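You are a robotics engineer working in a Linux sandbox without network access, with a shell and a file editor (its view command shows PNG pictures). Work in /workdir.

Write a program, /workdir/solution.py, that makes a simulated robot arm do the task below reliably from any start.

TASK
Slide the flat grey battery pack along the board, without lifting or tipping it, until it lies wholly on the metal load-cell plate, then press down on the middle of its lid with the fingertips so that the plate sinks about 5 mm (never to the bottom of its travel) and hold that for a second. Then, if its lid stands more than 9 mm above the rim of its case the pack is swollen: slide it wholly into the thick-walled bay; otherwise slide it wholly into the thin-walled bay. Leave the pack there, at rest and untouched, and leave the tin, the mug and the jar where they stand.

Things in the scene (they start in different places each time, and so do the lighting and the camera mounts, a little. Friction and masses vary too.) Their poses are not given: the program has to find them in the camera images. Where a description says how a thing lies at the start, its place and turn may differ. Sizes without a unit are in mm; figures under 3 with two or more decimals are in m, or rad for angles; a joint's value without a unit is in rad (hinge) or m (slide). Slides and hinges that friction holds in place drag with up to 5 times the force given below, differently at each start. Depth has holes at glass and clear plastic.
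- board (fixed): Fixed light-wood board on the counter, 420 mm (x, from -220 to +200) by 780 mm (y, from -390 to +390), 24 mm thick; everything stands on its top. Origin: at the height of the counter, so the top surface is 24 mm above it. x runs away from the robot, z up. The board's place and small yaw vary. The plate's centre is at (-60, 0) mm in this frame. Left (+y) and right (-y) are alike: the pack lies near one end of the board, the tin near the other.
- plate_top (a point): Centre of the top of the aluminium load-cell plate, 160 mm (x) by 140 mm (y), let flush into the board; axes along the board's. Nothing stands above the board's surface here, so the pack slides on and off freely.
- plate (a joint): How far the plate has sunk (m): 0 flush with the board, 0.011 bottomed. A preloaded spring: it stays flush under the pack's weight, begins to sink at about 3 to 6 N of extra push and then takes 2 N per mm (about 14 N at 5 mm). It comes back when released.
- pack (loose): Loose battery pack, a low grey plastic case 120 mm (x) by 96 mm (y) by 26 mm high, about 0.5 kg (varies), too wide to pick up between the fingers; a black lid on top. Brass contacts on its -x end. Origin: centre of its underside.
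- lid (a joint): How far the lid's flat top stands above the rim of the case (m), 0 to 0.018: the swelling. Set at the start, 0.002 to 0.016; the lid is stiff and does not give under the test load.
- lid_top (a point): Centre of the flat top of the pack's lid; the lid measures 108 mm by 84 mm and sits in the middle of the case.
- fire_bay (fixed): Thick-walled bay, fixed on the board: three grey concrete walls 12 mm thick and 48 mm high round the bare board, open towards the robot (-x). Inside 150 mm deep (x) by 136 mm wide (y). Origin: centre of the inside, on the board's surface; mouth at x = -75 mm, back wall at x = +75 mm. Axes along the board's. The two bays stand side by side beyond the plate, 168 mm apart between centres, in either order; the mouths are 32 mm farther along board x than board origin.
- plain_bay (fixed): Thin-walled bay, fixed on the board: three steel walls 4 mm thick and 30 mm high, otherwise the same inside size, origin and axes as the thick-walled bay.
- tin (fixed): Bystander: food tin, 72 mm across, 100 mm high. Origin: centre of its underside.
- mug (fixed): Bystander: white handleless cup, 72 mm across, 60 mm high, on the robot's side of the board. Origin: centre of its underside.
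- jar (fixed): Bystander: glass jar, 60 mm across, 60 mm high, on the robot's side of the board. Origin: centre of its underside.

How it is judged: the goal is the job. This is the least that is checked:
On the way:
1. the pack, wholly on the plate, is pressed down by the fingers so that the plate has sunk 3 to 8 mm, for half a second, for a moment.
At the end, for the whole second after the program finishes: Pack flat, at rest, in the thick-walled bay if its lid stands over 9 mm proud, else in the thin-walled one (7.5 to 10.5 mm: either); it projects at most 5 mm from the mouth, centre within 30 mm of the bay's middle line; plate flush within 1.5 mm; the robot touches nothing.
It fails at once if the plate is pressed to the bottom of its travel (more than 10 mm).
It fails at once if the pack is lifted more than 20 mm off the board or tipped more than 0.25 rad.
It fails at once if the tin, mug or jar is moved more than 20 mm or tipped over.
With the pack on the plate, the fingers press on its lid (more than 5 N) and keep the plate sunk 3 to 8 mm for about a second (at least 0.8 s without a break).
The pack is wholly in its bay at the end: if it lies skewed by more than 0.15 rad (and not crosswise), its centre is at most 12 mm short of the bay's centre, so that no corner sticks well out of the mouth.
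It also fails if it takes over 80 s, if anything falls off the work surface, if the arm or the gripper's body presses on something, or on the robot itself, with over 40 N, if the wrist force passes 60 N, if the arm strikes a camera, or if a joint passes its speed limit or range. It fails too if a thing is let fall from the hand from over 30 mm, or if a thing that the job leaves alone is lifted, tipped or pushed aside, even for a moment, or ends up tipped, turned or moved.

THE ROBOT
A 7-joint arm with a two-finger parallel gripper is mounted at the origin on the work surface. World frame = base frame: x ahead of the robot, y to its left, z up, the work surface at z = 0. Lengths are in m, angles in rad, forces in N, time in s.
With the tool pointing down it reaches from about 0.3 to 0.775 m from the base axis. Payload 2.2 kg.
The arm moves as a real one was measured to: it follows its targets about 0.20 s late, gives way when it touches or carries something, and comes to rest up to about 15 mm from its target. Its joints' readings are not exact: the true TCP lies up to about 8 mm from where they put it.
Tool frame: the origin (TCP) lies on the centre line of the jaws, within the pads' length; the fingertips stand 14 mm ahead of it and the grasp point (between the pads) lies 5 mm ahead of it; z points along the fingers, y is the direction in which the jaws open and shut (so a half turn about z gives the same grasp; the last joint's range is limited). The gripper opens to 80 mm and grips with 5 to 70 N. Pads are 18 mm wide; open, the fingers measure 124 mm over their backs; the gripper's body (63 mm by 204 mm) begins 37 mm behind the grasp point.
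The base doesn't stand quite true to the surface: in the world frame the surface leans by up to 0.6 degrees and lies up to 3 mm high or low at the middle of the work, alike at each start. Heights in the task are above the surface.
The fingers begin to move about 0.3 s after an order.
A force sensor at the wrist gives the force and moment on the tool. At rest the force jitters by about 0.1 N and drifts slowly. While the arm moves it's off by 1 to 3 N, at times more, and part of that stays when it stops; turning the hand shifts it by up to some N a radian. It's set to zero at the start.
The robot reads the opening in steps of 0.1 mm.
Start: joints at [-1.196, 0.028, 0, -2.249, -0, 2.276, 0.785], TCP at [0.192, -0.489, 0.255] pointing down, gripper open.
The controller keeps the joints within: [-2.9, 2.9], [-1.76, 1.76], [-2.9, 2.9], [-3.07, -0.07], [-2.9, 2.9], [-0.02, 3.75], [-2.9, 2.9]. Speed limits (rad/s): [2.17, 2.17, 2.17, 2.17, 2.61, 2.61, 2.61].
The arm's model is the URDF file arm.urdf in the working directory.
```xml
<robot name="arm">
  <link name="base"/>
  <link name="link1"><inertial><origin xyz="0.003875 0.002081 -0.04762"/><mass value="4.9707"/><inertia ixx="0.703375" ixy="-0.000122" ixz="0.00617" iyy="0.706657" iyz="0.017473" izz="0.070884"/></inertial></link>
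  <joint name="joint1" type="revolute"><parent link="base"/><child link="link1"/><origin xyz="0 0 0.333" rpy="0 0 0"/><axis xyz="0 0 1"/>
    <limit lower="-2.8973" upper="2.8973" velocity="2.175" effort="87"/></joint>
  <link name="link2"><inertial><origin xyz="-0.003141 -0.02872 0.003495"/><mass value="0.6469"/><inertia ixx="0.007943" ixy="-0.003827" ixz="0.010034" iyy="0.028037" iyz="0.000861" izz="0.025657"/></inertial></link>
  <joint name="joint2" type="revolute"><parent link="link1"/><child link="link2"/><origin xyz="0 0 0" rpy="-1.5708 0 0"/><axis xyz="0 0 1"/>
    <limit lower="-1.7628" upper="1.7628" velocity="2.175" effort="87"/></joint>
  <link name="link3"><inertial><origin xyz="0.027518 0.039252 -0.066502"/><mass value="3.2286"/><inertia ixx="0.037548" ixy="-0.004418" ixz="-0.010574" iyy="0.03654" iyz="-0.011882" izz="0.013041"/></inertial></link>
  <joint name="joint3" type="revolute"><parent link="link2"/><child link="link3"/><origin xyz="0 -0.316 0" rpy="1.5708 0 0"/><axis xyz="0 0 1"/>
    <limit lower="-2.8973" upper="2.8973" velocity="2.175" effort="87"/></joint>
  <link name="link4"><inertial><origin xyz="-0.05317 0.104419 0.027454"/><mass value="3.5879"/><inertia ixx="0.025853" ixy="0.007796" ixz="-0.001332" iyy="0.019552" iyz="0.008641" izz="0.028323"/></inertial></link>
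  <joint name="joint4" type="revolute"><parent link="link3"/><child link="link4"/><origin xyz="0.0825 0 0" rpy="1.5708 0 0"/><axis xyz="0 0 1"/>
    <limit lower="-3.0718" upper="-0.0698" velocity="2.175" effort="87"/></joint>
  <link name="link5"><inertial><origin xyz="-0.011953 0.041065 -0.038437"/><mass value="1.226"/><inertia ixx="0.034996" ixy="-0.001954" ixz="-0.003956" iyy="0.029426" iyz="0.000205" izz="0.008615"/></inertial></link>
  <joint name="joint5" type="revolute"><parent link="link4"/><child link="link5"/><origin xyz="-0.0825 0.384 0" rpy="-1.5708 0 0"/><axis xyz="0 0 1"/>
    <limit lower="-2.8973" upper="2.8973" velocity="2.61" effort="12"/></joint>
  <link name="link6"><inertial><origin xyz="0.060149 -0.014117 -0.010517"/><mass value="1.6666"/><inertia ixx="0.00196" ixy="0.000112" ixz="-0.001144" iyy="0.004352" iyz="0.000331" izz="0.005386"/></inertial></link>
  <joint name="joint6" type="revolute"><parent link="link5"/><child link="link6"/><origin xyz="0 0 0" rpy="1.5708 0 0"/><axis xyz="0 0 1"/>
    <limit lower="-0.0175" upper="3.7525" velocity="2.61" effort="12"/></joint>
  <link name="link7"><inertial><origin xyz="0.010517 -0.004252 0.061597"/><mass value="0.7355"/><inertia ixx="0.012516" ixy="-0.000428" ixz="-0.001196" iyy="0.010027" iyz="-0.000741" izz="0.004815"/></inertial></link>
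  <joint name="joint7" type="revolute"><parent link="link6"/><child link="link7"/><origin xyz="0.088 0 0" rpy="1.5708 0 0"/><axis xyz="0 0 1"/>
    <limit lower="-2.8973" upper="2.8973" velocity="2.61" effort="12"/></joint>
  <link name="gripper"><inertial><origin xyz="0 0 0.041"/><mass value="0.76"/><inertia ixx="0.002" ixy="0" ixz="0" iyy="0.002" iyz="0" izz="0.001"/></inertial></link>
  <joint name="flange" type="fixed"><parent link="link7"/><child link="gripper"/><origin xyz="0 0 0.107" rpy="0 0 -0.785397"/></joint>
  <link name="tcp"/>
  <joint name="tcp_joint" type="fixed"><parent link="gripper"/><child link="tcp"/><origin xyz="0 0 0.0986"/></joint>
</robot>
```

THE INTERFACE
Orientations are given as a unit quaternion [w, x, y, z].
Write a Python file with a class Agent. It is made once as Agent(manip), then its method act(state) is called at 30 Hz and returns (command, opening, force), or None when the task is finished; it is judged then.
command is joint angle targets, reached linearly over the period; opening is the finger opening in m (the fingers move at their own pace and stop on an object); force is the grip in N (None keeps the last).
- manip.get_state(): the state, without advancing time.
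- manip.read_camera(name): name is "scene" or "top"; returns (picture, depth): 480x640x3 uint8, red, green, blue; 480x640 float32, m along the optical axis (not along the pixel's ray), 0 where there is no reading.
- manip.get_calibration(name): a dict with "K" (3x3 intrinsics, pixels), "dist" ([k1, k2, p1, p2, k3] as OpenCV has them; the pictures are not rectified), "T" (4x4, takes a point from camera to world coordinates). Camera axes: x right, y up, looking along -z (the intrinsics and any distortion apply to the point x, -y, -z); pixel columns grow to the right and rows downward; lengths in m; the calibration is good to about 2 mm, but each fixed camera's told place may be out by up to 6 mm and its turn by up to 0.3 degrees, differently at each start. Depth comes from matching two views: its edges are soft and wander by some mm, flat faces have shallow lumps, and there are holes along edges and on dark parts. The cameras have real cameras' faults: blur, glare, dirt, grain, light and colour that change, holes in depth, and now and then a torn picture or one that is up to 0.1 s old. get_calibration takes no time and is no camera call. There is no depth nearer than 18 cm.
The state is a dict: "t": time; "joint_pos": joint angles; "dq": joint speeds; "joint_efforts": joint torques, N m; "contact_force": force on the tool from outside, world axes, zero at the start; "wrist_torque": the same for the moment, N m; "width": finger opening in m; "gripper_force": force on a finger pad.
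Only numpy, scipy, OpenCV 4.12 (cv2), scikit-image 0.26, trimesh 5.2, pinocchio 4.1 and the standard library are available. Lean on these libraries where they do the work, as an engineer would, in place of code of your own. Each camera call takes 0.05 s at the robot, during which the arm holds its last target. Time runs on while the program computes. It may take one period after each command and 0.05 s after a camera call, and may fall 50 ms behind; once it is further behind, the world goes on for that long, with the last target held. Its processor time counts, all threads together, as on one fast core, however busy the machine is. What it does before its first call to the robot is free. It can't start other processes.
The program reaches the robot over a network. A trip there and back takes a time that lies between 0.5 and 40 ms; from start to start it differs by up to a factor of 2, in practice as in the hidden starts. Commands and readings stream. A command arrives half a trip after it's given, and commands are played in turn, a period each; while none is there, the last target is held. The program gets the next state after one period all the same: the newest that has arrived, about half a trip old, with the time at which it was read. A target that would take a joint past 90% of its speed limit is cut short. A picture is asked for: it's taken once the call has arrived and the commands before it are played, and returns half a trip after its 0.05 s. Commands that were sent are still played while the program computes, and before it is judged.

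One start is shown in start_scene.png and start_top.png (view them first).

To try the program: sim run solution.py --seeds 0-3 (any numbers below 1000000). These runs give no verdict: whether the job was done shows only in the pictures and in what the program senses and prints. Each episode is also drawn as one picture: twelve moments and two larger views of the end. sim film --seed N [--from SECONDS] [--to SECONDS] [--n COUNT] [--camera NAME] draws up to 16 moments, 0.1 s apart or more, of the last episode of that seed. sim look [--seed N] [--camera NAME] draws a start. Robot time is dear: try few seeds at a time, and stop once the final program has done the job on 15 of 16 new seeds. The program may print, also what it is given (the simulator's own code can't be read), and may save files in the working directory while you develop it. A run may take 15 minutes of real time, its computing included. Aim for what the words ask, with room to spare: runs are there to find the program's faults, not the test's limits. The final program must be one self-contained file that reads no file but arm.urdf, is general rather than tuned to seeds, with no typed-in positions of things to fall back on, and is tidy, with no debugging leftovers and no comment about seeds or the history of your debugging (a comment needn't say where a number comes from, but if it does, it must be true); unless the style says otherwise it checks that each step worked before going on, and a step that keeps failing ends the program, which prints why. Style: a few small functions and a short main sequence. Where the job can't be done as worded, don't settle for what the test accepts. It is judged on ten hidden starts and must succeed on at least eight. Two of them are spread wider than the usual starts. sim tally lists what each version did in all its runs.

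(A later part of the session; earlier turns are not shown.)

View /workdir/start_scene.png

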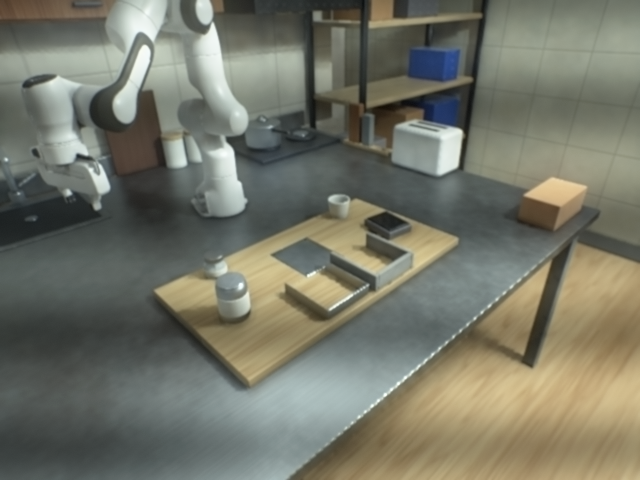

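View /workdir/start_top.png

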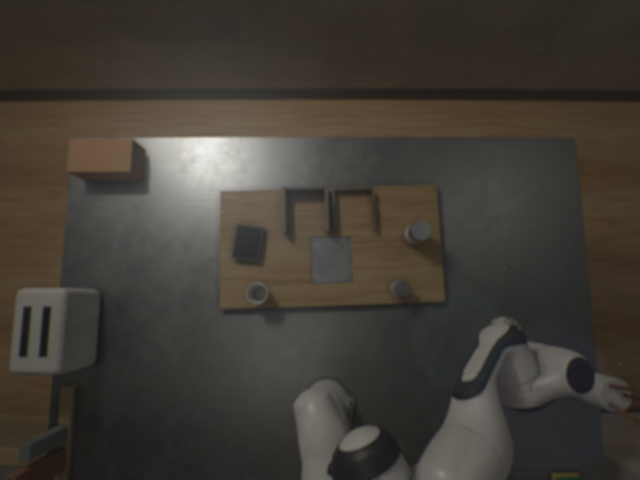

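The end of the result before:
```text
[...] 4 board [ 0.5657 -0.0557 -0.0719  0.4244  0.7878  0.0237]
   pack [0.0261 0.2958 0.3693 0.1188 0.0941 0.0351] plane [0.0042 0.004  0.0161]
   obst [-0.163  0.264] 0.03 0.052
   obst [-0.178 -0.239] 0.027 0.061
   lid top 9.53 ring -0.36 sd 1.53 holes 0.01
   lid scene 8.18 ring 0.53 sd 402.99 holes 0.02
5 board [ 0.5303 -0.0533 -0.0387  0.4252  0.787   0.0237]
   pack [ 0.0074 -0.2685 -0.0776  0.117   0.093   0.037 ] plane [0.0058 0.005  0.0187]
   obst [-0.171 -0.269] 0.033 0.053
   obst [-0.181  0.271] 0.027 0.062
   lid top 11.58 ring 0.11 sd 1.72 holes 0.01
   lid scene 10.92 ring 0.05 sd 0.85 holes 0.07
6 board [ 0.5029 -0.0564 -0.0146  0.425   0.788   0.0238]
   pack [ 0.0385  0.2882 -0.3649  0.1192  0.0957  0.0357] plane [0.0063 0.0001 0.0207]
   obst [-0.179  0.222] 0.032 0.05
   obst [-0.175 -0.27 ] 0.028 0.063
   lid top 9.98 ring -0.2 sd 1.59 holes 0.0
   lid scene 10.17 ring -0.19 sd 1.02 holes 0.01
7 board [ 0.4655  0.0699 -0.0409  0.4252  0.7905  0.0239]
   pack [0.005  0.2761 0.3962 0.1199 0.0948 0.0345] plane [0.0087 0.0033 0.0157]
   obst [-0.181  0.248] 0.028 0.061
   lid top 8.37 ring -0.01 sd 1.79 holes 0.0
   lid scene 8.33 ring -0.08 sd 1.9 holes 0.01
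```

```bash
cd /workdir; cat > dev/exp1.py <<'E'
import numpy as np, pinocchio as pin, pickle
def rot(a): return np.array([[np.cos(a),-np.sin(a)],[np.sin(a),np.cos(a)]])
class Agent:
    def __init__(s,m):
        s.m=m; s.model=pin.buildModelFromUrdf('arm.urdf'); s.data=s.model.createData(); s.f=s.model.getFrameId('tcp')
        s.g=s.run(); s.log=[]; s.w=0.06; s.tag=''
    def fk(s,q):
        pin.framesForwardKinematics(s.model,s.data,q); return s.data.oMf[s.f].copy()
    def ik(s,p):
        R=pin.rpy.rpyToMatrix(np.pi,0,p[3]); q=s.q
        for _ in range(4):
            M=s.fk(q); e=np.r_[p[:3]-M.translation,pin.log3(R@M.rotation.T)]
            J=pin.computeFrameJacobian(s.model,s.data,q,s.f,pin.LOCAL_WORLD_ALIGNED); J[:,2]=0
            q=q+J.T@np.linalg.solve(J@J.T+1e-5*np.eye(6),e)
        s.q=q
    def act(s,st):
        s.st=st
        try: next(s.g)
        except StopIteration:
            pickle.dump(s.log,open('data/exp1.pkl','wb')); return None
        s.ik(s.p); M=s.fk(st['joint_pos'])
        s.log.append(dict(st,cmd=s.q.copy(),p=s.p.copy(),x=M.translation.copy(),r=pin.log3(M.rotation@pin.rpy.rpyToMatrix(np.pi,0,s.p[3]).T),tag=s.tag))
        return s.q,s.w,40
    def move(s,p,T,wait=0.7):
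        a=s.p.copy(); n=int(T*30)
        for i in range(1,n+1):
            u=i/n; s.p=a+(np.array(p)-a)*(3*u*u-2*u**3); yield
        for i in range(int(wait*30)): yield
    def press(s,F):
        f0=s.st['contact_force'][2]
        for i in range(300):
            if s.st['contact_force'][2]-f0>F: break
            s.p[2]-=0.015/30; yield
        for i in range(20): yield
    def run(s):
        s.q=s.st['joint_pos'].copy(); M=s.fk(s.q); s.p=np.r_[M.translation,-1.196]
        a=0.0109; org=np.array([.4863,.0385])
        W=lambda x,y,z,t=0: np.r_[org+rot(a)@[x,y],z+.024+.014,np.pi/2+a+t]
        yield from s.move(W(-.06,0,.12),3)
        yield from s.move(W(-.06,0,.03),1)
        yield from s.press(16)
        yield from s.move(W(-.06,0,.08),1)
        yield from s.move(W(-.04,.12,.08),1)
        yield from s.move(W(-.04,.12,.02),1)
        yield from s.press(8)
        yield from s.move(s.p+[0,.06,0,0],2)
        yield from s.move(W(-.04,.18,.12),1)
        yield from s.move(W(.0175,-.2678,.12,-.168),2)
        yield from s.move(W(.0175,-.2678,.055,-.168),1)
        yield from s.press(10)
        z=s.p[2]-.038
        yield from s.move(W(-.04,-.24,z,0),2.5)
        yield from s.move(W(-.045,-.12,z,0),2.5)
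        yield from s.move(W(-.045,-.12,.12,0),1)
        yield from s.move(W(-.15,-.4,.15,0),1.5)
        pickle.dump(dict(cal=s.m.get_calibration('top'),fr=[s.m.read_camera('top') for _ in range(4)]),open('data/exp1_end.pkl','wb'))
E
sim run dev/exp1.py --seeds 3; ls pics; python -c "import matplotlib; print(matplotlib.__version__)"
```

```text
seed 3: ran (41.41 s)
  peaks (forces smoothed over 0.04 s; joint_speed as a share of its limit): {'wrist_N': 19.63, 'joint_speed': 0.34}
seed 3 drawn, picture: /workdir/pics/film_9_3.png
1 run
film_9_3.png
o0.png
o1.png
Traceback (most recent call last):
  File "<string>", line 1, in <module>
    import matplotlib; print(matplotlib.__version__)
    ^^^^^^^^^^^^^^^^^
ModuleNotFoundError: No module named 'matplotlib'
```

View /workdir/pics/film_9_3.png

```bash
cd /workdir; cat > dev/dump.py <<'E'
import pickle,numpy as np,sys
np.set_printoptions(precision=1,suppress=True,linewidth=250,floatmode='fixed')
L=pickle.load(open(sys.argv[1],'rb'))
f=lambda v,n=1:' '.join(f'{x:6.{n}f}' for x in v)
for l in L[::int(sys.argv[2])]:
    if len(sys.argv)>3 and not float(sys.argv[3])<=l['t']<=float(sys.argv[4]): continue
    print(f"{l['t']:5.1f} p",f(l['p'][:3]*1e3),'|e',f((l['x']-l['p'][:3])*1e3),'|r',f(l['r']*1e3,0),'|F',f(l['contact_force']),'|M',f(l['wrist_torque'],2),'|dq',' '.join(f'{x:3.0f}' for x in (l['joint_pos']-l['cmd'])*1e3))
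E
python dev/dump.py data/exp1.pkl 8
```

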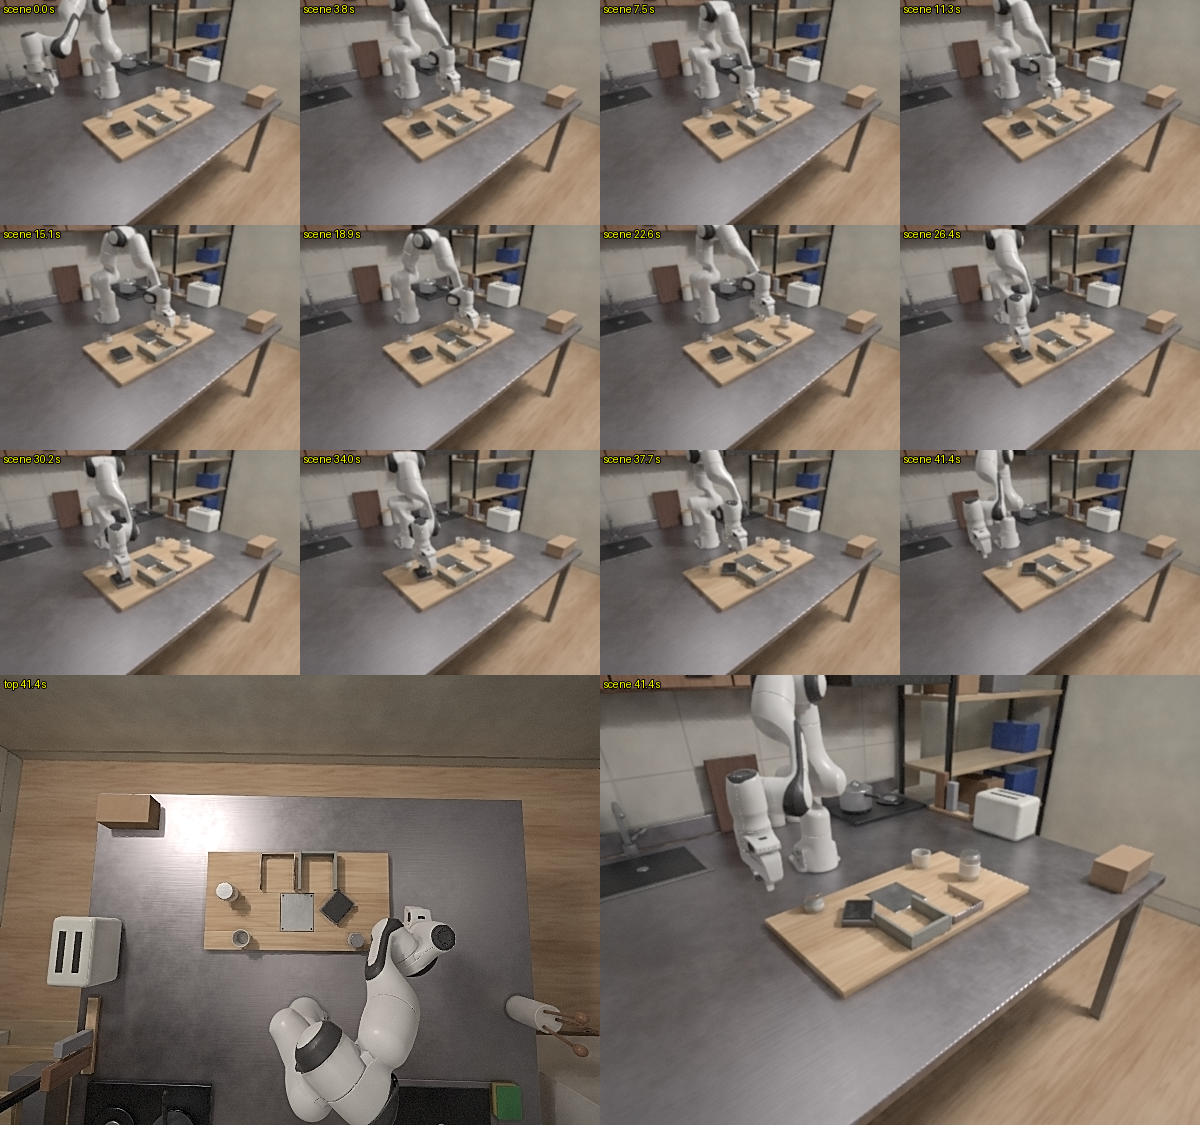

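```text
  0.0 p  192.1 -487.9  253.9 |e   -0.1   -0.2    0.0 |r      2      1     -1 |F    0.0    0.0    0.0 |M  -0.00  -0.01  -0.01 |dq  -0   1   0   2   0  -3   1
  0.3 p  198.6 -473.4  251.2 |e   -6.7  -13.7    1.6 |r      4      2    -76 |F   -0.6   -0.0    0.1 |M  -0.03   0.01  -0.02 |dq -22  28   0  40   0 -17  54
  0.5 p  213.9 -438.9  244.9 |e  -13.8  -34.9   -0.1 |r     18      9   -173 |F   -0.7   -0.9    0.1 |M  -0.07   0.02  -0.00 |dq -54  81   1 104   0 -43 120
  0.8 p  236.2 -388.9  235.8 |e  -16.0  -50.2    0.8 |r     22     15   -246 |F   -0.7    0.3   -1.5 |M  -0.06   0.00  -0.00 |dq -84 111   3 139  -0 -55 165
  1.1 p  263.4 -327.8  224.7 |e  -17.9  -59.1    3.1 |r     21     19   -298 |F   -0.3    0.5   -0.9 |M  -0.03  -0.00  -0.00 |dq -117 115   6 143  -0 -57 187
  1.3 p  293.6 -260.1  212.3 |e  -19.5  -62.9    4.6 |r     18     23   -329 |F   -0.7   -0.4    0.6 |M  -0.01  -0.00  -0.02 |dq -150  96   8 122  -0 -55 188
  1.6 p  324.7 -190.2  199.6 |e  -20.8  -62.3    5.8 |r     12     25   -340 |F   -1.9   -0.8    1.8 |M   0.01  -0.01  -0.01 |dq -172  55  10  81  -0 -54 178
  1.9 p  354.9 -122.4  187.2 |e  -21.7  -58.3    6.8 |r      5     22   -330 |F   -1.1   -0.8   -0.8 |M   0.01   0.01   0.00 |dq -174   1  10  31  -0 -52 167
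  2.1 p  382.1  -61.4  176.1 |e  -23.0  -50.8   10.7 |r     -1     11   -300 |F   -2.2   -0.9    0.7 |M   0.04   0.04   0.01 |dq -152 -59  10 -20  -0 -49 158
  2.4 p  404.4  -11.4  167.0 |e  -25.9  -40.4    9.7 |r     -2      3   -249 |F   -2.1   -1.1    1.7 |M   0.03   0.06   0.01 |dq -117 -90  10 -64  -0 -29 142
  2.7 p  419.7   23.1  160.7 |e  -22.1  -28.2    7.8 |r     -2      2   -178 |F   -1.0   -0.3   -2.1 |M   0.01   0.07   0.01 |dq -77 -82  10 -67   0 -16 111
  2.9 p  426.2   37.7  158.0 |e  -13.9  -11.8    3.8 |r     -1      5    -86 |F   -1.8   -0.9   -0.6 |M   0.01   0.03   0.02 |dq -35 -47  10 -43   0  -9  61
  3.2 p  426.3   37.8  158.0 |e   -7.4   -1.0   -0.1 |r     -1      9    -23 |F   -1.6   -1.2   -0.3 |M  -0.00   0.04   0.02 |dq -11 -16  10 -18   0  -7  23
  3.5 p  426.3   37.8  158.0 |e   -6.5   -0.8   -0.5 |r     -1      9    -16 |F   -2.0   -1.4   -0.2 |M  -0.05   0.04   0.01 |dq -11 -13  10 -15   0  -7  16
  3.7 p  426.3   37.8  156.9 |e   -6.5   -0.8    0.6 |r     -1      9    -15 |F   -1.7   -1.5   -0.2 |M  -0.03   0.04   0.02 |dq -11 -16  10 -14   0 -10  15
  4.0 p  426.3   37.8  134.7 |e   -5.8   -0.8   21.0 |r     -1      7    -15 |F   -1.7   -1.6    0.6 |M  -0.04   0.05   0.02 |dq -11 -72  10 -11   0 -68  15
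  4.3 p  426.3   37.8   99.7 |e   -4.0   -0.5   35.6 |r     -0      3    -15 |F   -0.8   -1.2    0.1 |M  -0.03   0.04   0.01 |dq -11 -115  10 -14   0 -105  15
  4.5 p  426.3   37.8   72.4 |e   -5.6   -0.4   27.2 |r      1      6    -15 |F   -2.1   -0.7   -0.6 |M  -0.03   0.02   0.01 |dq -11 -97  10 -25   0 -78  15
  4.8 p  426.3   37.8   68.0 |e   -8.4   -0.5    4.6 |r      1     11    -15 |F   -1.9   -1.2   -1.5 |M  -0.03   0.07  -0.00 |dq -11 -29  10 -22   0 -18  15
  5.1 p  426.3   37.8   68.0 |e   -6.4   -0.2   -0.1 |r      1     12    -15 |F   -1.5   -1.5    0.0 |M  -0.05   0.02   0.00 |dq -11 -10  10 -13   0  -8  15
  5.3 p  426.3   37.8   68.0 |e   -5.6   -0.2    0.3 |r      1     10    -15 |F   -1.6   -1.1   -0.3 |M  -0.03   0.04   0.03 |dq -11 -10  10 -12   0  -8  15
  5.6 p  426.3   37.8   64.5 |e   -5.6   -0.2    3.8 |r      1     10    -15 |F   -1.8   -1.3   -0.2 |M  -0.04   0.03   0.01 |dq -11 -21  10 -14   0 -18  15
  5.9 p  426.3   37.8   60.5 |e   -5.9   -0.2    5.6 |r      1     10    -15 |F   -1.6   -1.0   -0.1 |M  -0.04   0.02   0.03 |dq -11 -28  10 -16   0 -21  15
  6.1 p  426.3   37.8   56.5 |e   -6.4   -0.2    5.5 |r      2     10    -15 |F   -1.7   -1.3   -0.1 |M  -0.04   0.05   0.03 |dq -11 -28  10 -18   0 -20  15
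  6.4 p  426.3   37.8   52.5 |e   -6.4   -0.2    5.5 |r      2     10    -15 |F   -1.5   -1.0   -0.3 |M  -0.03   0.02   0.01 |dq -11 -28  10 -18   0 -20  15
  6.7 p  426.3   37.8   48.5 |e   -6.3   -0.1    5.6 |r      2     10    -15 |F   -1.5   -0.9    0.1 |M  -0.04   0.04   0.00 |dq -11 -28  10 -18   0 -20  15
  6.9 p  426.3   37.8   44.5 |e   -6.3   -0.1    5.7 |r      2     10    -15 |F   -1.7   -1.2   -0.1 |M  -0.02   0.03   0.01 |dq -11 -28  10 -18   0 -20  15
  7.2 p  426.3   37.8   40.5 |e   -6.3   -0.1    5.7 |r      2     11    -15 |F   -1.8   -1.4   -0.2 |M  -0.03   0.04   0.02 |dq -11 -28  10 -18   0 -20  14
  7.5 p  426.3   37.8   36.5 |e   -6.2   -0.0    5.8 |r      2     11    -16 |F   -1.7   -1.1   -0.1 |M  -0.05   0.04   0.01 |dq -11 -28  10 -18   0 -20  14
  7.7 p  426.3   37.8   32.5 |e   -6.1    0.0    6.2 |r      2     10    -16 |F   -6.9   -1.9    8.3 |M  -0.13   0.81   0.01 |dq -11 -29  10 -19   0 -21  14
  8.0 p  426.3   37.8   28.5 |e   -6.1    0.0   10.2 |r      2     10    -16 |F   -7.5   -1.8    8.5 |M  -0.15   0.99  -0.02 |dq -10 -43  10 -22   0 -30  14
  8.3 p  426.3   37.8   24.5 |e   -6.1    0.0   14.0 |r      2     10    -16 |F   -8.0   -1.8    9.6 |M  -0.15   1.06  -0.01 |dq -11 -55  10 -26   0 -39  14
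  8.5 p  426.3   37.8   20.5 |e   -6.1    0.0   16.7 |r      3      7    -16 |F   -9.3   -1.7   12.2 |M  -0.09   1.19  -0.00 |dq -10 -64  10 -31   0 -40  14
  8.8 p  426.3   37.8   16.5 |e   -6.2    0.0   19.9 |r      3      2    -16 |F  -10.7   -1.0   14.7 |M   0.01   1.25   0.05 |dq -10 -75  10 -37   0 -41  14
  9.1 p  426.3   37.8   15.0 |e   -6.3    0.1   20.5 |r      4     -2    -16 |F  -11.5   -0.9   16.7 |M  -0.02   1.29   0.02 |dq -10 -78  10 -40   0 -34  14
  9.3 p  426.3   37.8   15.0 |e   -6.3    0.1   20.4 |r      4     -4    -16 |F  -11.5   -1.2   16.8 |M  -0.02   1.31   0.02 |dq -10 -77  10 -41   0 -32  14
  9.6 p  426.3   37.8   15.3 |e   -6.3    0.1   20.0 |r      4     -4    -16 |F  -11.7   -1.2   16.8 |M  -0.01   1.31   0.03 |dq -10 -76  10 -41   0 -31  14
  9.9 p  426.3   37.8   37.2 |e   -6.3    0.1   -1.8 |r      4     -4    -16 |F  -11.5   -1.1   15.8 |M   0.00   1.36   0.03 |dq -10  -3  10 -20   0  22  14
 10.1 p  426.3   37.8   76.7 |e   -4.5    0.1  -35.1 |r      4     -4    -15 |F   -2.1   -1.2   -0.5 |M  -0.05   0.05   0.02 |dq -10 108  10   6   0 106  14
 10.4 p  426.3   37.8  110.4 |e    2.3    0.5  -40.8 |r      3     -2    -15 |F   -1.8   -0.8   -1.0 |M  -0.03   0.06   0.01 |dq -10 132  10  20   0 114  14
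 10.7 p  426.3   37.8  118.0 |e    7.3    0.7  -12.6 |r      2     -7    -15 |F   -1.7   -1.3   -0.0 |M  -0.03   0.04   0.01 |dq -10  52  10  21   0  39  14
 10.9 p  426.3   37.8  118.0 |e    5.0    0.5   -4.1 |r      2     -8    -15 |F   -1.8   -1.4    0.2 |M  -0.04   0.08   0.01 |dq -10  22  10  11   0  19  14
 11.2 p  426.3   37.8  118.0 |e    3.5    0.3   -5.0 |r      2     -6    -15 |F   -1.7   -1.2   -0.2 |M  -0.02   0.05   0.01 |dq -10  22  10   8   0  19  14
 11.5 p  428.2   50.3  118.0 |e    1.5  -12.1   -5.0 |r      2     -6    -15 |F   -1.7   -1.4   -0.3 |M  -0.07   0.07   0.01 |dq -39  15  10  -2   0  23 -14
 11.7 p  434.7   91.9  118.0 |e   -6.0  -40.3   -4.8 |r      2     -6      5 |F   -1.6   -1.8   -1.0 |M  -0.13   0.09   0.02 |dq -99 -14  10 -44   0  37 -94
 12.0 p  441.7  137.0  118.0 |e  -10.2  -41.6    0.3 |r      4    -14     15 |F   -1.4   -0.7   -0.7 |M  -0.03   0.08   0.02 |dq -94 -48  10 -77   0  44 -99
 12.3 p  445.0  158.1  118.0 |e   -8.2  -18.8    2.0 |r      6    -16     18 |F   -2.0   -0.6    0.3 |M   0.02   0.07   0.00 |dq -43 -38  10 -57   0  36 -51
 12.5 p  445.0  158.1  118.0 |e   -4.7   -2.1   -0.1 |r      6    -13     17 |F   -1.9   -1.0   -0.2 |M   0.00   0.07   0.03 |dq -12 -13  10 -26   0  27 -19
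 12.8 p  445.0  158.1  118.0 |e   -3.7   -2.9   -1.0 |r      5    -12     14 |F   -1.8   -1.4   -0.3 |M  -0.03   0.08   0.01 |dq -12  -9   8 -23   0  27 -18
 13.1 p  445.0  158.1  116.3 |e   -3.6   -2.9    0.7 |r      5    -12     14 |F   -1.9   -1.1   -0.4 |M  -0.06   0.08   0.01 |dq -12 -14   8 -23   0  22 -18
 13.3 p  445.0  158.1   99.7 |e   -4.5   -3.2   15.2 |r      4     -7     14 |F   -2.1   -1.5    0.5 |M  -0.03   0.06   0.03 |dq -12 -54   8 -26   0 -20 -18
 13.6 p  445.0  158.1   76.3 |e   -7.0   -4.0   23.9 |r     -0      6     14 |F   -1.8   -1.7   -1.2 |M  -0.03   0.04   0.01 |dq -12 -82   8 -31   0 -57 -18
 13.9 p  445.0  158.1   59.7 |e   -7.8   -4.2   17.1 |r     -1      9     14 |F   -2.2   -2.0   -0.3 |M  -0.04   0.04   0.01 |dq -12 -64   8 -32   0 -41 -18
 14.1 p  445.0  158.1   58.0 |e   -7.2   -3.9    2.4 |r     -2     12     14 |F   -2.3   -1.0   -0.5 |M  -0.02   0.05   0.00 |dq -12 -20   8 -20   0 -11 -18
 14.4 p  445.0  158.1   58.0 |e   -5.6   -3.4    0.5 |r     -1     12     14 |F   -1.7   -1.4   -0.2 |M  -0.03   0.02   0.01 |dq -12 -11   8 -14   0  -8 -18
 14.7 p  445.0  158.1   58.0 |e   -5.2   -3.3    0.7 |r     -1     11     14 |F   -1.8   -1.3   -0.2 |M  -0.04   0.04   0.01 |dq -12 -11   8 -14   0  -8 -18
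 14.9 p  445.0  158.1   54.0 |e   -5.3   -3.3    4.5 |r     -1     11     14 |F   -1.9   -1.4   -0.0 |M  -0.04   0.03   0.01 |dq -12 -23   8 -16   0 -17 -18
 15.2 p  445.0  158.1   50.0 |e   -5.7   -3.4    5.6 |r     -1     11     14 |F   -1.7   -1.4    0.0 |M  -0.03   0.03   0.01 |dq -12 -27   8 -19   0 -19 -18
 15.5 p  445.0  158.1   46.0 |e   -6.0   -3.5    5.4 |r     -1     11     14 |F   -1.6   -1.3   -0.2 |M  -0.03   0.03  -0.00 |dq -12 -26   8 -19   0 -18 -18
 15.7 p  445.0  158.1   42.0 |e   -5.9   -3.4    5.5 |r     -1     11     14 |F   -1.2   -1.5   -0.2 |M  -0.02   0.03   0.00 |dq -12 -26   8 -19   0 -18 -18
 16.0 p  445.0  158.1   38.0 |e   -5.9   -3.4    5.6 |r     -1     11     14 |F   -1.4   -1.5   -0.1 |M  -0.01   0.02   0.01 |dq -12 -26   8 -19   0 -18 -18
 16.3 p  445.0  158.1   34.0 |e   -5.9   -3.4    5.6 |r     -1     12     14 |F   -2.6   -1.6    2.7 |M  -0.08   0.13   0.02 |dq -12 -26   8 -19   0 -18 -18
 16.5 p  445.0  158.1   30.0 |e   -5.8   -3.3    9.5 |r     -1     11     13 |F   -5.9   -2.3    6.7 |M  -0.24   0.70  -0.03 |dq -12 -38   8 -23   0 -26 -18
 16.8 p  445.0  158.1   27.5 |e   -5.8   -3.3   12.0 |r     -1     11     13 |F   -7.3   -2.6    8.7 |M  -0.31   0.94  -0.01 |dq -12 -45   8 -25   0 -31 -18
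 17.1 p  445.0  158.1   27.5 |e   -5.8   -3.3   12.0 |r     -1     11     13 |F   -7.6   -2.6    9.1 |M  -0.30   0.96  -0.02 |dq -12 -45   8 -25   0 -31 -17
 17.3 p  445.0  158.1   27.5 |e   -5.8   -3.3   12.0 |r     -1     11     13 |F   -7.5   -2.6    9.0 |M  -0.29   0.98  -0.01 |dq -12 -45   8 -25   0 -31 -17
 17.6 p  445.0  160.3   27.5 |e   -5.8   -5.6   12.0 |r     -1     11     13 |F   -7.4   -2.5    9.1 |M  -0.27   0.96  -0.02 |dq -16 -46   8 -27   0 -30 -22
 17.9 p  445.0  167.4   27.5 |e   -5.8  -12.4   12.0 |r     -1     11      9 |F   -6.6   -4.6    8.7 |M  -0.78   0.73  -0.11 |dq -29 -50   8 -35   0 -25 -31
 18.1 p  445.0  177.7   27.5 |e   -5.9  -22.1   12.0 |r     -2     10     -1 |F   -5.2   -8.6    8.6 |M  -1.57   0.51  -0.23 |dq -44 -55   4 -47   0 -18 -40
 18.4 p  445.0  189.6   27.5 |e   -4.8  -29.6   11.9 |r     -3      6     -9 |F   -4.0   -8.9    7.1 |M  -1.65   0.21  -0.26 |dq -53 -58  -1 -56   0 -10 -45
 18.7 p  445.0  201.2   27.5 |e   -2.3  -27.8   11.7 |r     -0     -1     -8 |F   -3.3   -8.3    7.4 |M  -1.66   0.04  -0.28 |dq -50 -54  -1 -52   0  -1 -43
 18.9 p  445.0  210.8   27.5 |e   -0.8  -25.8   11.5 |r      2     -6     -8 |F   -2.6   -9.0    7.4 |M  -1.67  -0.03  -0.28 |dq -46 -51  -1 -51   0   6 -39
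 19.2 p  445.0  216.9   27.5 |e    0.1  -22.7   11.4 |r      4    -11     -9 |F   -2.3   -9.2    7.2 |M  -1.71  -0.06  -0.29 |dq -40 -48  -2 -48   0  11 -33
 19.5 p  445.0  218.1   27.5 |e    0.6  -19.0   11.4 |r      5    -13     -9 |F   -2.7   -9.2    7.8 |M  -1.77  -0.03  -0.30 |dq -32 -45  -3 -43   0  12 -26
 19.7 p  445.0  218.1   27.5 |e    0.7  -18.6   11.3 |r      5    -14    -10 |F   -3.1   -9.4    8.0 |M  -1.76   0.02  -0.33 |dq -31 -45  -3 -42   0  12 -24
 20.0 p  445.0  218.1   27.5 |e    0.7  -18.6   11.4 |r      5    -14    -10 |F   -3.2   -9.3    8.2 |M  -1.77   0.03  -0.31 |dq -31 -45  -3 -42   0  12 -24
 20.3 p  444.9  218.1   41.1 |e    0.7  -18.6   -2.2 |r      5    -14    -10 |F   -3.5   -9.6    8.0 |M  -1.79   0.11  -0.30 |dq -31  -7  -3 -32   0  39 -24
 20.5 p  444.7  218.1   86.2 |e    0.7   -9.9  -43.8 |r      3     -8      4 |F   -1.6   -1.4   -0.8 |M  -0.02   0.08   0.02 |dq -17 113  -1   6   0 115 -23
 20.8 p  444.5  218.1  135.1 |e    4.8   -1.0  -55.5 |r      2     -4     13 |F   -1.2   -2.1   -1.3 |M  -0.06   0.02   0.01 |dq  -5 148  -1  19   0 134 -19
 21.1 p  444.3  218.1  158.0 |e    8.2    0.6  -25.4 |r      4     -8     13 |F   -2.1   -1.3   -0.2 |M  -0.02   0.07   0.02 |dq  -5  75  -1  16   0  67 -19
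 21.3 p  444.3  218.1  158.0 |e    7.0   -0.0   -2.9 |r      5    -11     13 |F   -1.8   -1.2    0.1 |M  -0.06   0.05   0.01 |dq  -5  18  -1  13   0  17 -19
 21.6 p  444.3  218.1  158.0 |e    4.6   -1.2   -4.5 |r      3     -6     13 |F   -1.9   -1.3   -0.1 |M  -0.03   0.06   0.02 |dq  -5  17  -1   7   0  17 -19
 21.9 p  444.8  214.8  158.0 |e    4.0    2.0   -4.6 |r      3     -6     14 |F   -1.7   -1.5   -0.2 |M  -0.03   0.05   0.02 |dq   1  19  -1  10   0  16 -14
 22.1 p  449.9  178.5  158.0 |e   -1.0   34.7   -5.7 |r      1     -3     21 |F   -1.8   -0.8   -0.3 |M   0.07   0.06   0.03 |dq  66  43  -1  40   0   6  44
 22.4 p  459.1  111.9  158.0 |e   -3.4   61.9   -7.6 |r     -3      6     11 |F   -2.8    0.1   -0.6 |M   0.04   0.05   0.02 |dq 128  56  -3  54   0  -5 115
 22.7 p  470.9   27.9  158.0 |e   -4.0   71.7   -6.6 |r     -3     12     10 |F   -1.6   -1.2    0.9 |M   0.01   0.03   0.01 |dq 159  33  -8  26   0  -6 141
 22.9 p  483.3  -60.9  158.0 |e   -7.8   72.7   -5.5 |r     -1     12     10 |F   -1.3   -1.5    1.1 |M  -0.04   0.01   0.01 |dq 160 -11 -10 -32   0   9 141
 23.2 p  494.5 -141.7  158.0 |e  -15.0   65.6   -0.1 |r     -2     -5      6 |F   -1.3   -1.3    0.6 |M  -0.06   0.08  -0.00 |dq 132 -70 -10 -103   0  38 116
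 23.5 p  502.9 -201.9  158.0 |e  -15.1   49.3    2.5 |r     -7    -17      0 |F   -2.1   -1.0   -0.8 |M  -0.07   0.09   0.01 |dq  89 -84 -10 -122   0  56  79
 23.7 p  506.7 -228.7  158.0 |e  -11.2   21.2    1.0 |r     -9    -15     -9 |F   -1.4   -1.8    0.0 |M  -0.11   0.09   0.01 |dq  38 -52 -10 -81   0  46  38
 24.0 p  506.7 -229.1  158.0 |e   -6.1    0.3   -1.3 |r     -8    -12    -16 |F   -1.6   -1.4   -0.4 |M  -0.09   0.07  -0.00 |dq   7 -15 -10 -32   0  31  13
 24.3 p  506.7 -229.1  158.0 |e   -4.3    0.9   -2.0 |r     -7    -11    -14 |F   -1.8   -0.8   -0.3 |M  -0.04   0.08   0.02 |dq   7 -10  -8 -26   0  29  13
 24.5 p  506.7 -229.1  157.2 |e   -4.2    1.0   -1.1 |r     -7    -11    -14 |F   -1.7   -0.9   -0.1 |M  -0.03   0.07   0.03 |dq   7 -12  -8 -26   0  26  13
 24.8 p  506.7 -229.1  141.1 |e   -4.7    1.2   13.5 |r     -6     -8    -14 |F   -1.8   -1.1    0.3 |M  -0.04   0.07   0.01 |dq   7 -42  -8 -23   0  -9  13
 25.1 p  506.7 -229.1  115.9 |e   -7.3    2.3   24.0 |r      1      7    -14 |F   -1.5   -0.8    0.4 |M  -0.05   0.04   0.01 |dq   7 -67  -8 -23   0 -51  13
 25.3 p  506.7 -229.1   96.2 |e   -8.0    2.6   17.8 |r      2     11    -14 |F   -1.6   -1.3    0.5 |M  -0.05   0.06   0.00 |dq   7 -55  -8 -26   0 -40  13
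 25.6 p  506.7 -229.1   93.0 |e   -8.3    2.6    1.8 |r      3     13    -13 |F   -1.8   -1.0   -0.4 |M  -0.04   0.05   0.02 |dq   7 -19  -8 -23   0 -10  13
 25.9 p  506.7 -229.1   93.0 |e   -6.9    2.0   -0.6 |r      2     12    -13 |F   -1.8   -1.3    0.0 |M  -0.05   0.04   0.01 |dq   7 -11  -8 -17   0  -6  13
 26.1 p  506.7 -229.1   93.0 |e   -6.3    1.7   -0.1 |r      2     11    -13 |F   -1.8   -1.0   -0.1 |M  -0.03   0.05   0.01 |dq   7 -11  -8 -16   0  -6  13
 26.4 p  506.7 -229.1   89.5 |e   -6.3    1.7    3.3 |r      2     11    -13 |F   -1.7   -1.1   -0.0 |M  -0.04   0.04   0.02 |dq   7 -19  -8 -17   0 -13  13
 26.7 p  506.7 -229.1   85.5 |e   -6.6    1.8    4.8 |r      2     12    -13 |F   -1.6   -1.1   -0.1 |M  -0.04   0.03   0.01 |dq   7 -23  -8 -18   0 -16  13
 26.9 p  506.7 -229.1   81.5 |e   -7.0    2.0    4.4 |r      2     12    -13 |F   -1.6   -1.1   -0.3 |M  -0.05   0.05   0.00 |dq   7 -22  -8 -19   0 -15  13
 27.2 p  506.7 -229.1   77.5 |e   -7.1    2.1    4.5 |r      2     12    -13 |F   -2.0   -1.3   -0.5 |M  -0.05   0.05  -0.00 |dq   7 -23  -8 -20   0 -14  13
 27.5 p  506.7 -229.1   73.5 |e   -7.1    2.0    4.6 |r      2     12    -13 |F   -1.6   -1.1   -0.5 |M  -0.04   0.04   0.01 |dq   7 -23  -8 -20   0 -15  13
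 27.7 p  506.7 -229.1   69.5 |e   -7.1    2.0    4.7 |r      2     12    -13 |F   -1.6   -1.3   -0.1 |M  -0.05   0.04  -0.01 |dq   7 -23  -8 -21   0 -15  13
 28.0 p  506.7 -229.1   65.5 |e   -6.9    1.9    6.2 |r      1     11    -13 |F   -3.5   -0.7    2.7 |M   0.08   0.35   0.04 |dq   7 -27  -8 -21   0 -17  13
 28.3 p  506.7 -229.1   61.5 |e   -6.8    1.9   10.1 |r      1     11    -13 |F   -4.3   -0.5    4.6 |M   0.13   0.36   0.03 |dq   7 -36  -8 -23   0 -24  13
 28.5 p  506.7 -229.1   57.5 |e   -6.1    1.6   13.9 |r     -0      7    -13 |F   -4.7   -0.0    6.9 |M   0.16   0.44   0.04 |dq   7 -44  -8 -25   0 -26  13
 28.8 p  506.7 -229.1   53.5 |e   -5.5    1.3   17.6 |r     -2      4    -13 |F   -5.4    0.3    9.4 |M   0.23   0.49   0.03 |dq   7 -53  -8 -27   0 -28  13
 29.1 p  506.7 -229.1   52.5 |e   -4.8    1.0   18.4 |r     -4      0    -13 |F   -5.7    0.5   10.9 |M   0.27   0.52   0.03 |dq   7 -54  -8 -28   0 -25  13
 29.3 p  506.7 -229.1   52.5 |e   -4.7    0.9   18.4 |r     -4     -0    -13 |F   -5.8    0.5   10.9 |M   0.28   0.54   0.06 |dq   7 -54  -8 -28   0 -24  13
 29.6 p  506.6 -229.0   52.5 |e   -4.6    0.9   18.4 |r     -4     -0    -14 |F   -5.8    0.6   10.8 |M   0.28   0.55   0.04 |dq   7 -54  -8 -27   0 -25  13
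 29.9 p  503.9 -227.8   52.5 |e   -1.9   -0.4   18.4 |r     -4     -0    -21 |F   -5.9    0.3   11.0 |M   0.19   0.55   0.01 |dq   7 -48  -8 -17   0 -30  20
 30.1 p  498.3 -225.1   52.5 |e    3.6   -3.2   18.3 |r     -4     -1    -30 |F   -6.0   -0.6   12.0 |M   0.02   0.56  -0.01 |dq   6 -36  -8   5   0 -39  29
 30.4 p  490.7 -221.6   52.5 |e   10.9   -7.1   17.9 |r     -8     -9    -38 |F   -4.5   -1.4   14.2 |M  -0.12   0.21  -0.14 |dq   5 -22  -8  29   0 -40  36
 30.7 p  481.9 -217.4   52.5 |e   19.4  -10.8   17.8 |r    -11    -17    -44 |F    1.7   -2.9   13.6 |M  -0.34  -0.14   0.03 |dq   5  -6  -7  56   0 -42  42
 30.9 p  472.6 -213.1   52.5 |e   26.1  -13.0   18.1 |r    -14    -26    -40 |F    3.3   -2.9   13.6 |M  -0.33  -0.45   0.01 |dq   5   4  -6  74   0 -41  39
 31.2 p  463.9 -209.0   52.5 |e   26.5  -13.0   18.1 |r    -14    -27    -38 |F    2.9   -2.4   14.0 |M  -0.33  -0.44   0.02 |dq   4   3  -6  73   0 -40  37
 31.5 p  456.5 -205.5   52.5 |e   25.2  -12.5   18.0 |r    -14    -27    -34 |F    3.2   -2.7   13.4 |M  -0.33  -0.43   0.02 |dq   4  -1  -5  67   0 -38  33
 31.7 p  451.2 -203.0   52.5 |e   23.1  -11.5   18.0 |r    -14    -27    -29 |F    3.0   -3.2   13.5 |M  -0.36  -0.42   0.01 |dq   4  -6  -5  59   0 -34  28
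 32.0 p  448.9 -201.9   52.5 |e   20.1  -10.1   18.0 |r    -14    -27    -21 |F    3.0   -2.8   13.2 |M  -0.36  -0.42   0.02 |dq   4 -12  -5  47   0 -29  20
 32.3 p  448.9 -201.9   52.5 |e   17.7   -9.0   17.9 |r    -14    -27    -15 |F    3.1   -2.8   13.1 |M  -0.36  -0.43   0.05 |dq   4 -17  -5  38   0 -25  14
 32.5 p  448.9 -201.9   52.5 |e   17.4   -8.9   17.9 |r    -14    -27    -15 |F    2.9   -2.9   13.2 |M  -0.35  -0.44   0.01 |dq   4 -18  -5  37   0 -24  14
 32.8 p  448.9 -201.7   52.5 |e   17.4   -9.1   17.9 |r    -14    -27    -15 |F    2.8   -3.0   13.1 |M  -0.38  -0.43   0.05 |dq   3 -17  -5  37   0 -24  13
 33.1 p  448.6 -196.1   52.5 |e   17.7  -14.6   18.0 |r    -14    -28    -14 |F    3.0   -3.7   13.0 |M  -0.57  -0.46   0.07 |dq  -7 -13  -5  45   0 -27   3
 33.3 p  448.0 -184.5   52.5 |e   16.8  -23.8   17.9 |r    -14    -28    -12 |F    1.6   -6.3   14.1 |M  -0.96  -0.09   0.12 |dq -26  -9  -5  54   0 -32 -18
 33.6 p  447.2 -168.7   52.5 |e   14.7  -30.3   17.8 |r    -12    -25      3 |F    0.3   -6.8   14.4 |M  -1.16   0.23   0.14 |dq -41  -9  -5  56   0 -37 -48
 33.9 p  446.2 -150.3   52.5 |e   13.4  -33.2   17.7 |r    -11    -23     13 |F   -0.9   -6.2   14.8 |M  -1.26   0.42   0.16 |dq -50 -11  -5  54   0 -40 -67
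 34.1 p  445.2 -131.2   52.5 |e   13.2  -33.2   17.7 |r     -9    -22     14 |F   -0.7   -7.4   15.2 |M  -1.25   0.47   0.16 |dq -53 -14  -5  51   0 -41 -71
 34.4 p  444.2 -113.1   52.5 |e   13.4  -31.7   17.8 |r     -8    -22     14 |F   -1.2   -7.2   14.8 |M  -1.25   0.46   0.18 |dq -52 -17  -5  46   0 -40 -70
 34.7 p  443.4  -97.7   52.5 |e   13.4  -28.9   17.8 |r     -8    -22     13 |F   -0.3   -6.6   15.6 |M  -1.24   0.46   0.16 |dq -48 -21  -5  41   0 -39 -66
 34.9 p  442.9  -86.8   52.5 |e   13.3  -24.8   17.9 |r     -7    -22     13 |F   -0.4   -7.3   15.7 |M  -1.34   0.41   0.16 |dq -41 -24  -5  35   0 -36 -59
 35.2 p  442.6  -82.0   52.5 |e   13.0  -19.6   17.9 |r     -6    -22     13 |F   -0.6   -7.1   15.1 |M  -1.30   0.41   0.16 |dq -31 -27  -5  30   0 -34 -48
 35.5 p  442.6  -82.0   52.5 |e   12.7  -15.8   17.9 |r     -6    -22     12 |F   -0.3   -7.0   15.3 |M  -1.29   0.34   0.17 |dq -23 -30  -5  26   0 -32 -40
 35.7 p  442.6  -82.0   52.5 |e   12.7  -15.8   17.9 |r     -6    -23     12 |F   -0.4   -6.9   15.3 |M  -1.29   0.36   0.17 |dq -23 -30  -5  26   0 -32 -40
 36.0 p  442.6  -82.0   53.8 |e   12.7  -15.8   16.6 |r     -6    -23     12 |F   -0.4   -7.0   15.4 |M  -1.29   0.35   0.16 |dq -23 -25  -5  27   0 -29 -40
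 36.3 p  442.6  -82.0   79.9 |e   12.4  -14.9   -9.2 |r     -6    -23     12 |F    0.4   -4.6    7.6 |M  -0.72  -0.02   0.11 |dq -22  52  -5  39   0  37 -38
 36.5 p  442.6  -82.0  120.9 |e    6.1   -6.1  -45.0 |r     -1     -4     14 |F   -1.6   -1.2   -1.3 |M  -0.00   0.11   0.02 |dq  -8 144  -2  32   0 116 -24
 36.8 p  442.6  -82.0  152.9 |e    8.6   -5.3  -38.1 |r     -1     -2     14 |F   -1.8   -0.8    0.0 |M  -0.03   0.04   0.02 |dq  -6 123  -2  27   0  98 -21
 37.1 p  442.6  -82.0  158.0 |e    7.5   -5.0   -8.8 |r     -2     -8     14 |F   -1.5   -1.9    0.6 |M  -0.03   0.06   0.00 |dq  -6  40  -2  20   0  29 -21
 37.3 p  442.6  -82.0  158.0 |e    4.1   -4.4   -4.2 |r     -2     -7     14 |F   -1.4   -1.2    0.0 |M  -0.03   0.08   0.02 |dq  -6  21  -2  10   0  18 -21
 37.6 p  442.6  -82.0  158.0 |e    3.1   -4.2   -5.0 |r     -1     -5     14 |F   -1.5   -1.3   -0.0 |M  -0.05   0.06   0.01 |dq  -6  21  -2   8   0  18 -21
 37.9 p  436.0 -100.3  160.0 |e    9.7   14.1   -6.9 |r     -1     -5     13 |F   -1.4   -1.0   -0.0 |M  -0.00   0.06   0.01 |dq  37  32  -2  16   0  21  22
 38.1 p  416.2 -154.9  165.8 |e   23.7   50.1  -12.3 |r     -1     -4     -6 |F   -1.2    0.2   -0.9 |M   0.06   0.03   0.01 |dq 124  51  -2  20   0  34 128
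 38.4 p  389.9 -227.2  173.5 |e   28.7   60.4  -14.0 |r     -2     -4    -15 |F   -2.2   -0.3   -0.1 |M  -0.04   0.03   0.03 |dq 154  32  -6 -10   0  47 164
 38.7 p  364.1 -298.4  181.1 |e   21.4   58.5  -13.7 |r     -4     -7    -19 |F   -1.6   -1.8   -0.3 |M  -0.06   0.06   0.01 |dq 138 -12  -8 -66   0  62 149
 38.9 p  345.6 -349.5  186.5 |e   10.6   43.6   -5.6 |r    -10    -12    -19 |F   -3.5   -2.2   -0.2 |M  -0.06   0.09   0.03 |dq  90 -49  -8 -88   0  55 101
 39.2 p  340.7 -363.1  188.0 |e   -2.2   12.8   -0.7 |r    -13    -12    -19 |F   -1.8   -2.1    0.9 |M  -0.11   0.13   0.01 |dq  23 -32  -8 -50   0  36  34
 39.5 p  340.7 -363.1  188.0 |e   -3.9    2.4   -2.1 |r    -10     -9    -16 |F   -1.6   -1.0   -0.4 |M  -0.04   0.06   0.01 |dq   6 -11  -8 -26   0  28  14
 39.7 p  340.7 -363.1  188.0 |e   -3.4    2.6   -2.5 |r     -9     -8    -15 |F   -1.9   -1.0    0.1 |M  -0.03   0.09   0.01 |dq   6 -10  -7 -25   0  28  14
```

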